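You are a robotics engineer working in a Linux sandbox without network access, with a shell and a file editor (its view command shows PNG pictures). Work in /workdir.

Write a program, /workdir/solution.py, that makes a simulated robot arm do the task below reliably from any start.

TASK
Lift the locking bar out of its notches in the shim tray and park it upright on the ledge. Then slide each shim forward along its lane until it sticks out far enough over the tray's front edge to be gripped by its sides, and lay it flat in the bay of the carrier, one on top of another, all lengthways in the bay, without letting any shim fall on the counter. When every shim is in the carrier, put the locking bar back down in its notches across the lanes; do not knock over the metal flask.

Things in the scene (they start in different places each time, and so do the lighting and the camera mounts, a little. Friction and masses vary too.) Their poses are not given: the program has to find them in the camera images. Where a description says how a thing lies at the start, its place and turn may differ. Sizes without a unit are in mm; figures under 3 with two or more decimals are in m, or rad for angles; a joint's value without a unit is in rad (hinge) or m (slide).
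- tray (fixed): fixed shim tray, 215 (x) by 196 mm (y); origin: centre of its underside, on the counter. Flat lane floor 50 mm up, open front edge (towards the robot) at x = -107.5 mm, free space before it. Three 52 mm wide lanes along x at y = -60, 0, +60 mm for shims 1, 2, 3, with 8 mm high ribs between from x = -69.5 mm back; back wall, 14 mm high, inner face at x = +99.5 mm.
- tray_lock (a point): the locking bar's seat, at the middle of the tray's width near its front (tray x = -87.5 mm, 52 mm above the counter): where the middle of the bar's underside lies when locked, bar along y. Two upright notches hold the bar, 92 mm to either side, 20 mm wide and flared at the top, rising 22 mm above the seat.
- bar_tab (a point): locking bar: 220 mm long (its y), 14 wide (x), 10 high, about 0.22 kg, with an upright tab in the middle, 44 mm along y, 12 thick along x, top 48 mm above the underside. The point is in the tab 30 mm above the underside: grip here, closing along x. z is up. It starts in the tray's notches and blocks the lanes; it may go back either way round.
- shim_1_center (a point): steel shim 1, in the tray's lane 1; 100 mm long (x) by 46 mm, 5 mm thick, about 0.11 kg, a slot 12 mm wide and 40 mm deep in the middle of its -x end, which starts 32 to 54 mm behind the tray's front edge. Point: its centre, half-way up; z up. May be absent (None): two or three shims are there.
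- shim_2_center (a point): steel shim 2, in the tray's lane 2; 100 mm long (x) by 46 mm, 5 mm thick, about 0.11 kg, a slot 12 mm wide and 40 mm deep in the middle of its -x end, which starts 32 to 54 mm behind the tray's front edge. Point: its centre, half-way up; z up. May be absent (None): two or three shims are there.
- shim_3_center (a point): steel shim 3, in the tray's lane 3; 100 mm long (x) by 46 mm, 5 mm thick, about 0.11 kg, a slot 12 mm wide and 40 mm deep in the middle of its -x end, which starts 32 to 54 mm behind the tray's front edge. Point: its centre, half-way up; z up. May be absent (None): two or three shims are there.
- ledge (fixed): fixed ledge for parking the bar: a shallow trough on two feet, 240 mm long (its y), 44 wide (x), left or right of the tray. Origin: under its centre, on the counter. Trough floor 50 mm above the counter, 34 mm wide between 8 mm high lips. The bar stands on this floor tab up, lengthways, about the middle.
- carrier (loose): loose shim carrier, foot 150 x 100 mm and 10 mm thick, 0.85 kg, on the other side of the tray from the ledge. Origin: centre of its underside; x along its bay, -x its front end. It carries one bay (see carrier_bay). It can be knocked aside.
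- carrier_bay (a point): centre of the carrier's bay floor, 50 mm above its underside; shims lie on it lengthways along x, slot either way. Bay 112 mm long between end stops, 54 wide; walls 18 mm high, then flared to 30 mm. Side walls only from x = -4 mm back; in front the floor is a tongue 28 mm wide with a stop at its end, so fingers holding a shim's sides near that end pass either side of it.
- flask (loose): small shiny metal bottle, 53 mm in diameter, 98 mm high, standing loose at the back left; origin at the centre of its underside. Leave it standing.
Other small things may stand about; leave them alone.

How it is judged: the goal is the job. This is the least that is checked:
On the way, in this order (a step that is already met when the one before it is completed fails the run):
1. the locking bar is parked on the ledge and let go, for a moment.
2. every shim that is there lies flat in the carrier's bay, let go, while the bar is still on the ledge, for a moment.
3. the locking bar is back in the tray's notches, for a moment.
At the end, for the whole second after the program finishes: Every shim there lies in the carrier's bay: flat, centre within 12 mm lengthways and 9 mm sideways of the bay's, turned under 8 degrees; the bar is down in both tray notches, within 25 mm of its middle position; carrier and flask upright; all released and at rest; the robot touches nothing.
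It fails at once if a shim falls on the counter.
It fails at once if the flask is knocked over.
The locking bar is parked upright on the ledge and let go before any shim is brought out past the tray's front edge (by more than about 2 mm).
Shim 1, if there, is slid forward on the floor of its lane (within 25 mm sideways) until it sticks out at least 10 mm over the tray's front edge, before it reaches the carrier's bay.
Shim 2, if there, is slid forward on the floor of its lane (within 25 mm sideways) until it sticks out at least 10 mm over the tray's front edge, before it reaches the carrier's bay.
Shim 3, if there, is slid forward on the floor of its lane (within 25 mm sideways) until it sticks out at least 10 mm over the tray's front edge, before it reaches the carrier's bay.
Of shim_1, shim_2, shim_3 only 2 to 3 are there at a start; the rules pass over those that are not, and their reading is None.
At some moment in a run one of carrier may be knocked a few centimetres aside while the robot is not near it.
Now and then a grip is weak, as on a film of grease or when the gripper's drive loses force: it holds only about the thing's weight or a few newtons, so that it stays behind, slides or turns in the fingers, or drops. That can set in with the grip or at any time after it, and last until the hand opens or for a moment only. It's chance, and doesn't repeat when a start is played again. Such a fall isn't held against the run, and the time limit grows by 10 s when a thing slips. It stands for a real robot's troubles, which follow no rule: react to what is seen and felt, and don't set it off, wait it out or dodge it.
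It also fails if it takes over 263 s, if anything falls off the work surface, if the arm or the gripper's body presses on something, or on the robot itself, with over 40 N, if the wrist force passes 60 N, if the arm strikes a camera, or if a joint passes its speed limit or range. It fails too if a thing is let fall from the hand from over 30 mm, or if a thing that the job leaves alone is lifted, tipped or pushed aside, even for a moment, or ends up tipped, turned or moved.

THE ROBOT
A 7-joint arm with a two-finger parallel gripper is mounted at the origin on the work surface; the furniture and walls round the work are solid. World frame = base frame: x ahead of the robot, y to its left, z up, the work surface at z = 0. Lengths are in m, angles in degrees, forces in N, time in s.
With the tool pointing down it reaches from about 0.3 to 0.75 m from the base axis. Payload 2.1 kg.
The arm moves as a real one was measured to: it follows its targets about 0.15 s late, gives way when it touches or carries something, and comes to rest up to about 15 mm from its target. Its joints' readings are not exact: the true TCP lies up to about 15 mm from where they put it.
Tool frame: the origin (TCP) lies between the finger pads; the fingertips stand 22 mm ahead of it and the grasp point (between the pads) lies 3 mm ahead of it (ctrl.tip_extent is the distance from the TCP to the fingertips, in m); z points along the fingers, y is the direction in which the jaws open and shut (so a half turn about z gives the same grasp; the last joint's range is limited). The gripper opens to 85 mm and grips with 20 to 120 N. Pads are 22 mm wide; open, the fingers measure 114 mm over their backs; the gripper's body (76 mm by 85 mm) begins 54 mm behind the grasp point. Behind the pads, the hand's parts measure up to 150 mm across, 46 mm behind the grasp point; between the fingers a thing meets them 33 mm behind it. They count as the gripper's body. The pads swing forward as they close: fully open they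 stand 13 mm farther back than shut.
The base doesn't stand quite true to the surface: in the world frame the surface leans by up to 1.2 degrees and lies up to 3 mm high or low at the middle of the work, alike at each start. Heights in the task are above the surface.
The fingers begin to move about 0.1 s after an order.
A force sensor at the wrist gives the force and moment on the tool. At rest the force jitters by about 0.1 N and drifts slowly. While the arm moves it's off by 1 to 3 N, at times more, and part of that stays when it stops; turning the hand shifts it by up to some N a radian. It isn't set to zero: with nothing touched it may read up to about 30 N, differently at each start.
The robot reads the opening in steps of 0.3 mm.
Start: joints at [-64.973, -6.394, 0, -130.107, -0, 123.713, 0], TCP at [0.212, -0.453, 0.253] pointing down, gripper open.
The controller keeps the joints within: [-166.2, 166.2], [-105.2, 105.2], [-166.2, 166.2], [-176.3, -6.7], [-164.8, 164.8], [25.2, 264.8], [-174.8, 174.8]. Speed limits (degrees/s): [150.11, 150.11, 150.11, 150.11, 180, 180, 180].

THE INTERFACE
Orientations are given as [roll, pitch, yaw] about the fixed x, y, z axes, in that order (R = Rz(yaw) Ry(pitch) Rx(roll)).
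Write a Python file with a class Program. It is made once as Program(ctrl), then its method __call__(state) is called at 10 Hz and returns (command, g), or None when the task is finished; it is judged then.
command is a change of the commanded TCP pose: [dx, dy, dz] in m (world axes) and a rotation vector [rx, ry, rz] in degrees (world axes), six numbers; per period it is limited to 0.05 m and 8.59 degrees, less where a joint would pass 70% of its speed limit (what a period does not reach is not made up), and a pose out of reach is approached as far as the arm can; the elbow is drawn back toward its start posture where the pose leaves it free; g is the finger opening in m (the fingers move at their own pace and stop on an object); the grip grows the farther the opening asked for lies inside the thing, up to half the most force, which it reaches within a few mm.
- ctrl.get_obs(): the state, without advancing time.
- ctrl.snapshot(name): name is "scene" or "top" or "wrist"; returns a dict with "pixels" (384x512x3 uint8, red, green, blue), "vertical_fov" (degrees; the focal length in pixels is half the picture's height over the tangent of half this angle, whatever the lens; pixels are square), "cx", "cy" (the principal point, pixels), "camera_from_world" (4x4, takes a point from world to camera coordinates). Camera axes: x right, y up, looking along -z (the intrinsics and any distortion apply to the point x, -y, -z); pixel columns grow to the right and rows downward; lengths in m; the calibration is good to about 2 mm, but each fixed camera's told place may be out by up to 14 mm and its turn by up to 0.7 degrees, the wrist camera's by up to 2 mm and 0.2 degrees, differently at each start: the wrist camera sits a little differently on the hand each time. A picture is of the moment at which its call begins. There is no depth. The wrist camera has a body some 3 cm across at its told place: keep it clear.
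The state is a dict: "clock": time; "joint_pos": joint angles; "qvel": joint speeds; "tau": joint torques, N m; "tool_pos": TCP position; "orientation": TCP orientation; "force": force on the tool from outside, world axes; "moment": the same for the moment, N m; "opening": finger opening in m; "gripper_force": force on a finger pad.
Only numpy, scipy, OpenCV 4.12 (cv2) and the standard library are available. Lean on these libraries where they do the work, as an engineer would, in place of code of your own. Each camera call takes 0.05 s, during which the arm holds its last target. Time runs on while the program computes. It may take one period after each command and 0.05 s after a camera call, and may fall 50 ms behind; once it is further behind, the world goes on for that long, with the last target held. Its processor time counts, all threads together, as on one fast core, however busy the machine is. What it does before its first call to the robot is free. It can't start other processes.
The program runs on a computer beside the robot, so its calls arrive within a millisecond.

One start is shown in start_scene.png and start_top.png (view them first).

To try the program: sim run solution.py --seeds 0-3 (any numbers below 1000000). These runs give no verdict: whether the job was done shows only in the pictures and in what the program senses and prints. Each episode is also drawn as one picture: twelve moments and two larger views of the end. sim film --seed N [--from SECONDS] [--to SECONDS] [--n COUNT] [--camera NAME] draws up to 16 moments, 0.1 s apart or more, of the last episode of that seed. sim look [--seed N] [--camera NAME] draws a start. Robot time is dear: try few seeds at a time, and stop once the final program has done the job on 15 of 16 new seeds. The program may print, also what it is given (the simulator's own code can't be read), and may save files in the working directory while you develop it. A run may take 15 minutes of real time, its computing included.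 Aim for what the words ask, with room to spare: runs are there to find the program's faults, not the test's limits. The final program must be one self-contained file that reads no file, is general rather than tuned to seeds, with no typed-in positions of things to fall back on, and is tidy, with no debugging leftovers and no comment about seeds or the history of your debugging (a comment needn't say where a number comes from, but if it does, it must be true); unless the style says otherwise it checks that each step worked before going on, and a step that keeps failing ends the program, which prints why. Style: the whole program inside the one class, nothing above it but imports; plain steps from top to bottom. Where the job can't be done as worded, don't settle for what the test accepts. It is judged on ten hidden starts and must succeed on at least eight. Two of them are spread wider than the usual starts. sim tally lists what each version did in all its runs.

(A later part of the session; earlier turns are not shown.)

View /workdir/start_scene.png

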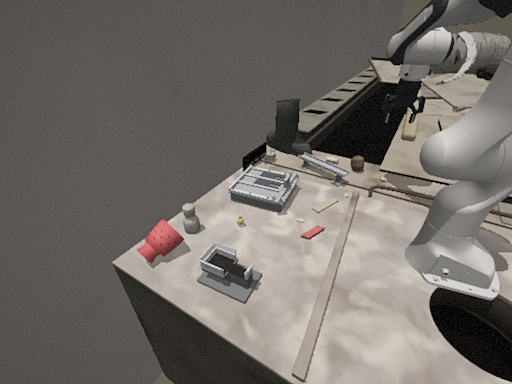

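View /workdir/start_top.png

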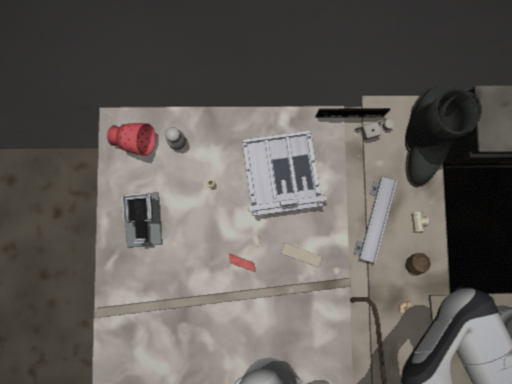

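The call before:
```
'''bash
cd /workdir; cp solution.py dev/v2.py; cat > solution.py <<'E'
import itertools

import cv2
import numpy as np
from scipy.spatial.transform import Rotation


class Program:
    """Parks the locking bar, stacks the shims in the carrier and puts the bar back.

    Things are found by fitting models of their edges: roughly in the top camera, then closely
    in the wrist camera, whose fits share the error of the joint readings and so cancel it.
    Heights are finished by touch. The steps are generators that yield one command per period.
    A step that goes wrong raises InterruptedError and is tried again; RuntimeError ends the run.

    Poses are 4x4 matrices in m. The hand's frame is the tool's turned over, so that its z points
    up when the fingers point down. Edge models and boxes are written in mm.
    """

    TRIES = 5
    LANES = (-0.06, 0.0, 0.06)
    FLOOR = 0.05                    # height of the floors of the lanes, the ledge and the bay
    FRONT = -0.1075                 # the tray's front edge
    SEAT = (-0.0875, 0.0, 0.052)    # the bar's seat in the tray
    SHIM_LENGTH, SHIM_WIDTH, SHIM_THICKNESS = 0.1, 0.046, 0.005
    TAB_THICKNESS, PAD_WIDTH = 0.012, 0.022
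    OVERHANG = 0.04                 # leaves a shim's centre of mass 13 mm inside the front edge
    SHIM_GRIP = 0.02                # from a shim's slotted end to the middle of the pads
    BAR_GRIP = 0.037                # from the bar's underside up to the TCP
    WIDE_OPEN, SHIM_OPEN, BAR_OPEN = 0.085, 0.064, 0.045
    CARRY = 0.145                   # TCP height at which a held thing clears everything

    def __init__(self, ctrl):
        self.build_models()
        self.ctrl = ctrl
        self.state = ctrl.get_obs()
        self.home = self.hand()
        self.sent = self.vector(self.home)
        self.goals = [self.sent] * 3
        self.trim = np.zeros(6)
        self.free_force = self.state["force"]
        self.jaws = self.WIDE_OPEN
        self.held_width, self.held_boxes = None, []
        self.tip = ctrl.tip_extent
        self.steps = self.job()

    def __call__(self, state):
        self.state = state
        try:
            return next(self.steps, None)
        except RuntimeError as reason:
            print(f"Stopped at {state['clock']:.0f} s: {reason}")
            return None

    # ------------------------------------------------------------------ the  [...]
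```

```text
17513595490 survey 2.446624517440796 [609.1 -23.4   0.   -8.8  -0.   -0. ] [ 494.2 -277.9   -0.    85.4    0.    -0. ] [512.  201.2   0.    6.5   0.   -0. ]
 ledge [ 488.3 -287.4    4.8   86.6    0.    -0. ] 0.8876404494382022
 tray [606.7 -37.8   3.9  -7.8  -0.4  -1.7] [array([-7.1, -0.9, 52.4, -0.5,  0. ,  0. ]), array([-7. , 59.8, 52.4, -0.3,  0. , -0. ])] bar [-87.7   6.7  52.1   0.1  -0.    0. ] 0.7837837837837838
   v4 tray [606.6 -33.2   3.8  -7.6  -0.4  -1.7] 0.98 0.031
   v5 finger 0.285
   v5 tray [606.6 -33.1   3.9  -7.6  -0.4  -1.7] 1.0 0.035
   v6 finger 0.294
   v8 tray [606.1 -35.2   4.   -7.6  -0.4  -1.7] 0.92 0.033
   v10 held True [29.2  2.  -7.3  1.7  1.5  0. ] 0.98 0.023 z 0.065
   v11 held True [29.1  2.1 -7.3  2.   1.5  0. ] 0.97 0.02 z 0.148
   v12 held True [29.2  1.8 -7.2  1.6  1.4 -0. ] 0.97 0.021 z 0.168
   v13 held True [29.8  2.  -8.2  2.   0.6  0. ] 1.0 0.019 z 0.115
   v14 held True [29.8  1.9 -8.2  1.9  0.4  0. ] 0.99 0.019 z 0.115
   v15 held True [28.7  1.7 -6.4  1.4 -1.5 -0. ] 0.82 0.02 z 0.064
   v17 tray [607.8 -34.8   5.9  -7.6  -0.4  -1.7] 0.85 0.034
   v19 held True [28.8  2.2 -7.2  2.1  1.2 -0. ] 0.98 0.022 z 0.064
   v20 held True [28.3  0.8 -6.5 -0.6 -1.4  0. ] 0.82 0.019 z 0.148
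   v21 held True [28.7  1.9 -6.9  1.6  1.4 -0. ] 0.98 0.021 z 0.169
   v22 held True [30.2  0.4 -9.2 -0.7  1.6 -0. ] 0.67 0.02 z 0.121
   v23 held True [30.1  0.1 -9.2 -0.7  1.9 -0. ] 0.74 0.021 z 0.121
   v24 held True [30.   0.1 -9.1 -0.6  2.  -0. ] 0.77 0.022 z 0.078
   v27 finger 0.281
   v27 tray [606.6 -33.    4.5  -7.5  -0.4  -1.7] 0.96 0.034
   v28 tray [606.3 -34.3   3.8  -7.6  -0.4  -1.7] 0.98 0.038
   v29 tray [606.3 -34.4   3.8  -7.7  -0.4  -1.7] 0.97 0.037
17796340395 survey 2.624499797821045 [585.2  62.5  -0.1   7.6   0.   -0. ] [ 457.7 -286.3   -0.1   97.8    0.     0. ] [515.4 247.4  -0.   20.3   0.   -0. ]
 ledge [ 465.4 -317.5    3.9   98.4    0.    -0. ] 0.702247191011236
 tray [602.5  30.8   3.6   8.3   0.   -1.3] [array([-13.9, -60.9,  52.5,  -0.2,  -0. ,  -0. ]), array([-22.6,  60.1,  52.4,  -0.5,   0. ,  -0. ])] bar [-87.6   6.   52.1  -0.   -0.   -0. ] 0.6794871794871795
   v4 tray [599.2  35.6   3.1   8.4   0.   -1.3] 0.84 0.037
   v5 finger 0.289
   v5 tray [598.9  36.7   2.9   8.4   0.   -1.3] 0.88 0.036
   v6 finger 0.289
   v8 tray [599.6  31.5   1.6   8.4   0.   -1.3] 0.9 0.037
   v10 held True [30.8  0.1 -6.6  1.8  0.5 -0. ] 1.0 0.022 z 0.064
   v11 held True [30.9 -0.3 -7.7  1.1  2.3  0. ] 0.99 0.023 z 0.141
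   v12 held True [30.6 -0.2 -7.5  1.1  2.9  0. ] 0.97 0.024 z 0.187
   v13 held True [30.9 -0.1 -7.3  0.8  1.2 -0. ] 0.68 0.02 z 0.165
   v14 held True [31.2 -0.3 -7.8  0.8  0.7 -0. ] 0.69 0.019 z 0.118
   v15 held True [31.  -0.4 -8.5  0.7  2.3 -0. ] 0.71 0.02 z 0.112
   v16 held True [31.3 -0.3 -8.   0.8  1.2  0. ] 0.73 0.022 z 0.105
   v17 held True [31.3 -0.3 -8.6  0.8  1.8  0. ] 0.74 0.022 z 0.094
   v18 held True [30.6 -0.3 -9.8  0.8  4.5 -0. ] 0.76 0.022 z 0.083
   v19 held True [ 30.6  -0.3 -10.3   0.9   4.6   0. ] 0.97 0.022 z 0.082
   v22 tray [602.6  33.2   4.5   8.4   0.   -1.3] 0.87 0.036
   v24 held True [30.4  0.2 -6.2  2.3  0.2 -0. ] 1.0 0.023 z 0.062
   v25 held True [30.4  0.1 -6.2  2.4  0.3  0. ] 0.98 0.021 z 0.141
   v26 held True [30.3  0.3 -6.3  2.4  0.9  0. ] 1.0 0.02 z 0.188
   v27 held True [30.6 -0.  -6.5  2.3  0.1  0.1] 0.89 0.021 z 0.168
   v28 held True [31.1 -0.  -7.4  2.3 -0.5  0. ] 0.89 0.022 z 0.121
   v29 held True [31.1 -0.1 -7.4  2.2 -0.4  0. ] 0.95 0.021 z 0.115
   v30 held True [31.1 -0.1 -7.5  2.1 -0.1  0. ] 0.91 0.02 z 0.109
   v31 held True [31.  -0.  -7.4  2.1 -0.   0. ] 0.95 0.019 z 0.098
   v32 held True [31.8 -1.1 -8.5  0.3  1.5 -0. ] 0.85 0.021 z 0.086
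   v33 held True [31.6 -0.9 -8.5  0.6  1.5  0. ] 0.88 0.022 z 0.077
   v37 finger 0.283
   v38 finger 0.274
   v38 tray [598.8  35.9   3.6   8.4   0.   -1.3] 0.86 0.034
   v39 tray [598.9  35.1   3.3   8.5   0.   -1.3] 0.87 0.033
   v40 tray [599.   34.8   3.1   8.5   0.   -1.4] 0.88 0.035
17796631447 survey 2.4771409034729004 [595.9 -17.    0.1  -7.2  -0.   -0. ] [ 474.9 -287.6    0.   104.4    0.    -0. ] [501.  241.8   0.  -34.6   0.   -0. ]
 ledge [ 462.2 -298.1    2.1  105.1   -0.     0. ] 0.9523809523809523
 tray [588.5 -33.8   2.9  -6.6  -0.2  -1.5] [array([-19.6, -59.8,  52.5,  -0.4,   0. ,  -0. ]), array([-16.3,   0.1,  52.5,   0.4,   0. ,   0. ]), array([-5.1, 60. , 52.5, -0.8,  0. , -0. ])] bar [-88.3   3.9  52.   -0.1   0.   -0. ] 0.9319727891156463
   v4 tray [587.6 -30.6   3.   -6.5  -0.2  -1.5] 0.89 0.033
   v5 finger 0.261
   v5 tray [587.2 -29.5   3.6  -6.4  -0.2  -1.5] 0.88 0.033
   v6 finger 0.276
   v8 tray [586.1 -31.6   1.7  -6.4  -0.2  -1.5] 0.97 0.038
   v10 held True [30.3  1.3 -7.5  0.9  0.5  0. ] 0.99 0.023 z 0.065
   v11 held True [30.   1.6 -7.1  1.2  0.8 -0. ] 0.99 0.02 z 0.141
   v12 held True [30.1  1.2 -7.3  0.9  0.7 -0. ] 0.98 0.02 z 0.188
   v13 held True [30.2  1.2 -7.4  0.9  0.4 -0. ] 0.99 0.02 z 0.166
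   v14 held True [30.4  1.1 -8.2  0.9  1.1  0. ] 0.89 0.024 z 0.115
   v15 held True [30.3  1.1 -8.1  0.9  1.3 -0. ] 0.93 0.022 z 0.111
   v16 held True [31.7  1.2 -5.8  1.1 -1.8  0. ] 0.96 0.022 z 0.1
   v17 held True [30.   1.  -7.7  0.9  1.7 -0. ] 0.99 0.02 z 0.09
   v18 held True [29.9  1.  -7.7  0.9  1.7 -0. ] 0.97 0.023 z 0.078
   v19 held True [29.9  0.8 -7.7  0.7  1.9 -0. ] 0.91 0.02 z 0.063
   v22 tray [587.6 -31.4   3.2  -6.4  -0.2  -1.5] 0.95 0.035
   v24 held True [30.1  1.2 -7.1  0.9  0.2  0. ] 1.0 0.022 z 0.064
   v25 held True [29.9  1.2 -6.9  0.7  0.7 -0. ] 1.0 0.023 z 0.141
   v26 held True [30.2  1.2 -8.   0.9  0.8 -0. ] 0.99 0.022 z 0.188
   v27 held True [31.5  1.1 -9.3  0.9  2.7  0. ] 0.99 0.025 z 0.176
   v28 held True [30.2  1.4 -7.8  1.2  0.5 -0. ] 0.95 0.023 z 0.128
   v29 held True [30.2  1.3 -7.8  1.   0.6 -0. ] 0.96 0.022 z 0.118
   v30 held True [30.3  1.2 -8.   0.9  0.5 -0. ] 1.0 0.022 z 0.111
   v31 held True [30.2  1.2 -7.9  1.   0.5 -0. ] 0.97 0.023 z 0.104
   v34 tray [589.3 -31.7   4.1  -6.4  -0.2  -1.5] 1.0 0.031
   v36 held True [29.7  1.2 -6.7  1.   0.2 -0. ] 1.0 0.022 z 0.063
   v37 held True [29.4  1.2 -6.4  0.9  0.7 -0. ] 1.0 0.02 z 0.141
   v38 held True [29.9  1.1 -7.4  0.8  0.4 -0. ] 0.98 0.023 z 0.193
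   v39 held True [29.7  1.1 -6.7  0.9  0.  -0. ] 0.99 0.021 z 0.171
   v40 held True [31.7  0.4 -5.7  1.2 -2.8 -0. ] 0.79 0.02 z 0.126
   v41 held True [30.1  1.2 -7.8  0.9  0.1 -0. ] 0.81 0.021 z 0.119
   v42 held True [31.6  0.5 -5.5  1.1 -2.7 -0. ] 0.83 0.021 z 0.114
   v43 held True [30.2  0.1 -7.9  0.7 -0.1  0. ] 0.79 0.022 z 0.102
   v44 held True [31.6  1.4 -5.6  1.3 -3.  -0. ] 0.87 0.021 z 0.091
   v45 held True [30.2  1.  -7.9  0.9 -0.1 -0. ] 0.81 0.025 z 0.078
   v49 finger 0.27
   v50 finger 0.25
   v50 tray [587.7 -30.4   3.6  -6.4  -0.2  -1.5] 0.94 0.035
   v51 tray [587.5 -30.9   3.6  -6.4  -0.2  -1.5] 0.86 0.039
   v52 tray [587.5 -31.1   3.5  -6.4  -0.2  -1.5] 0.86 0.036
17796388225 survey 2.4910037517547607 [576.  -38.1   0.    1.8  -0.   -0. ] [ 465.3 -298.9    0.    93.1    0.    -0. ] [404.3 365.9   0.   13.2   0.   -0. ]
 ledge [ 460.  -295.4    4.    93.4    0.    -0. ] 0.8426966292134831
 tray [577.4 -40.1   4.    1.9  -0.1  -1.5] [array([ -9.6, -61. ,  52.5,  -0. ,   0. ,   0. ]), array([-19. ,  60.3,  52.4,  -0.4,   0. ,  -0. ])] bar [-86.9  -0.4  52.    0.1   0.    0. ] 0.6824324324324325
   v4 tray [577.7 -34.8   3.9   2.   -0.1  -1.5] 0.8 0.031
   v5 finger 0.27
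   v5 tray [577.6 -34.    3.8   2.1  -0.1  -1.5] 0.82 0.029
   v6 finger 0.278
   v8 tray [576.  -39.1   2.8   2.1  -0.1  -1.5] 0.85 0.026
   v10 held True [30.6  1.2 -5.7  1.2 -0.3 -0. ] 0.98 0.017 z 0.064
   v11 held True [30.6  1.2 -6.3  1.2  0.5 -0. ] 0.99 0.02 z 0.141
   v12 held True [30.9  0.6 -6.2  0.8 -0.3 -0. ] 0.9 0.02 z 0.187
   v13 held True [30.5  1.1 -5.8  1.1 -0.  -0. ] 0.99 0.018 z 0.164
   v14 held True [31.   1.1 -7.   1.4 -0.3 -0. ] 1.0 0.021 z 0.115
   v15 held True [31.   1.  -6.9  1.4 -0.2 -0. ] 0.98 0.023 z 0.11
   v16 held True [31.   1.1 -6.8  1.4 -0.2 -0. ] 0.99 0.022 z 0.103
   v17 held True [31.2  1.  -7.1  1.3 -0.5 -0. ] 0.99 0.02 z 0.092
   v18 held True [31.   1.  -6.9  1.3 -0.4 -0. ] 1.0 0.02 z 0.081
   v19 held True [31.1  1.  -7.   1.2 -0.3 -0. ] 0.98 0.019 z 0.061
   v22 tray [579.  -37.2   5.3   2.1  -0.1  -1.5] 0.92 0.027
   v24 held True [29.8  1.  -5.4  1.1 -0.4 -0. ] 0.98 0.018 z 0.062
   v25 held True [29.9  1.  -6.   1.   0.2 -0. ] 0.99 0.018 z 0.141
   v26 held True [30.1  0.8 -5.7  1.1 -0.8 -0. ] 0.93 0.018 z 0.188
   v27 held True [29.9  1.  -5.6  1.1 -0.3 -0. ] 0.99 0.019 z 0.167
   v28 held True [30.6  0.9 -7.1  1.2 -1.  -0. ] 0.74 0.019 z 0.121
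   v29 held True [30.6  1.  -7.1  1.3 -1.1 -0. ] 0.79 0.019 z 0.115
   v30 held True [30.5  1.  -7.1  1.3 -0.8 -0. ] 0.71 0.019 z 0.108
   v31 held True [30.6  1.  -7.1  1.4 -0.8 -0. ] 0.77 0.021 z 0.097
   v32 held True [30.6  1.1 -7.1  1.4 -0.9 -0. ] 0.8 0.018 z 0.086
   v33 held True [30.7  0.8 -7.3  1.  -1.   0. ] 0.69 0.018 z 0.076
   v37 finger 0.272
   v38 finger 0.27
   v38 tray [578.  -34.7   4.    2.2  -0.1  -1.5] 0.91 0.027
   v39 tray [577.8 -35.3   3.8   2.1  -0.1  -1.5] 0.88 0.028
   v40 tray [577.8 -35.5   3.8   2.1  -0.1  -1.5] 0.87 0.028
17796341087 survey 2.332838296890259 [569.2  51.4  -0.1  -2.8   0.   -0. ] [ 430.  -276.6   -0.1   80.3    0.     0. ] [368.8 359.7  -0.   -6.8   0.   -0. ]
 ledge [ 441.2 -294.     1.8   81.5    0.    -0. ] 0.848314606741573
 tray [586.3  33.5   1.5  -1.4  -0.2  -1.3] [array([-4.6, -0.1, 52.4,  0.6,  0. , -0. ]), array([-6.3, 59.7, 52.4,  0.4,  0. , -0. ])] bar [-88.5  -7.8  51.8  -0.   -0.   -0. ] 0.7115384615384616
   v4 tray [586.   38.6   0.9  -1.2  -0.2  -1.3] 0.82 0.031
   v5 finger 0.265
   v5 tray [586.2  39.5   1.   -1.2  -0.2  -1.3] 0.88 0.032
   v6 finger 0.265
   v8 tray [585.4  34.4   1.   -1.3  -0.3  -1.3] 0.88 0.032
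   v10 held True [30.   1.2 -6.2  1.5  0.2 -0. ] 1.0 0.021 z 0.06
   v11 held True [29.9  1.2 -6.1  1.5  0.5 -0. ] 1.0 0.021 z 0.141
   v12 held True [29.9  1.  -6.2  1.4  0.6 -0. ] 0.98 0.021 z 0.188
   v13 held True [29.9  1.1 -6.1  1.5  0.5 -0. ] 0.99 0.022 z 0.166
   v14 held True [30.2  1.3 -6.7  1.7  0.1  0. ] 0.88 0.022 z 0.112
   v15 held True [31.2 -0.5 -8.1 -0.6  0.9 -0. ] 0.88 0.021 z 0.107
   v16 held True [31.2 -0.5 -8.  -0.7  1.1 -0. ] 0.83 0.022 z 0.1
   v17 held True [31.4 -0.6 -8.2 -0.7  0.8 -0. ] 0.81 0.022 z 0.089
   v18 held True [31.3 -0.4 -8.2 -0.7  0.8 -0. ] 0.81 0.021 z 0.078
   v19 held True [29.7 -0.1 -5.6 -0.2 -2.1 -0. ] 0.8 0.021 z 0.059
   v22 tray [586.7  35.1   2.4  -1.3  -0.3  -1.3] 0.93 0.039
   v24 held True [29.6  1.4 -5.9  2.  -0.1 -0. ] 1.0 0.024 z 0.06
   v25 held True [29.7  1.2 -6.   1.7  0.1 -0. ] 0.99 0.024 z 0.141
   v26 held True [29.6  1.2 -5.9  1.9  0.1 -0. ] 0.98 0.022 z 0.186
   v27 held True [29.5  1.3 -5.7  1.9  0.2 -0. ] 0.98 0.023 z 0.165
   v28 held True [30.9 -0.6 -8.3 -0.6  0.8 -0. ] 0.9 0.022 z 0.118
   v29 held True [30.9 -0.6 -8.3 -0.6  0.9 -0. ] 0.89 0.021 z 0.112
   v30 held True [30.9 -0.3 -8.3 -0.5  0.9 -0. ] 0.84 0.021 z 0.105
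   v31 held True [31.  -0.1 -8.4 -0.2  1.2 -0. ] 0.91 0.022 z 0.094
   v32 held True [30.9 -0.3 -8.3 -0.3  1.1 -0. ] 0.89 0.022 z 0.083
   v33 held True [31.2 -0.  -8.7 -0.6  0.4  0. ] 0.86 0.021 z 0.076
   v37 finger 0.263
   v38 finger 0.259
   v38 tray [586.3  39.    1.4  -1.3  -0.3  -1.3] 0.89 0.031
   v39 tray [586.4  38.    1.4  -1.2  -0.3  -1.3] 0.88 0.034
   v40 tray [586.3  37.9   1.4  -1.2  -0.3  -1.3] 0.87 0.032
```

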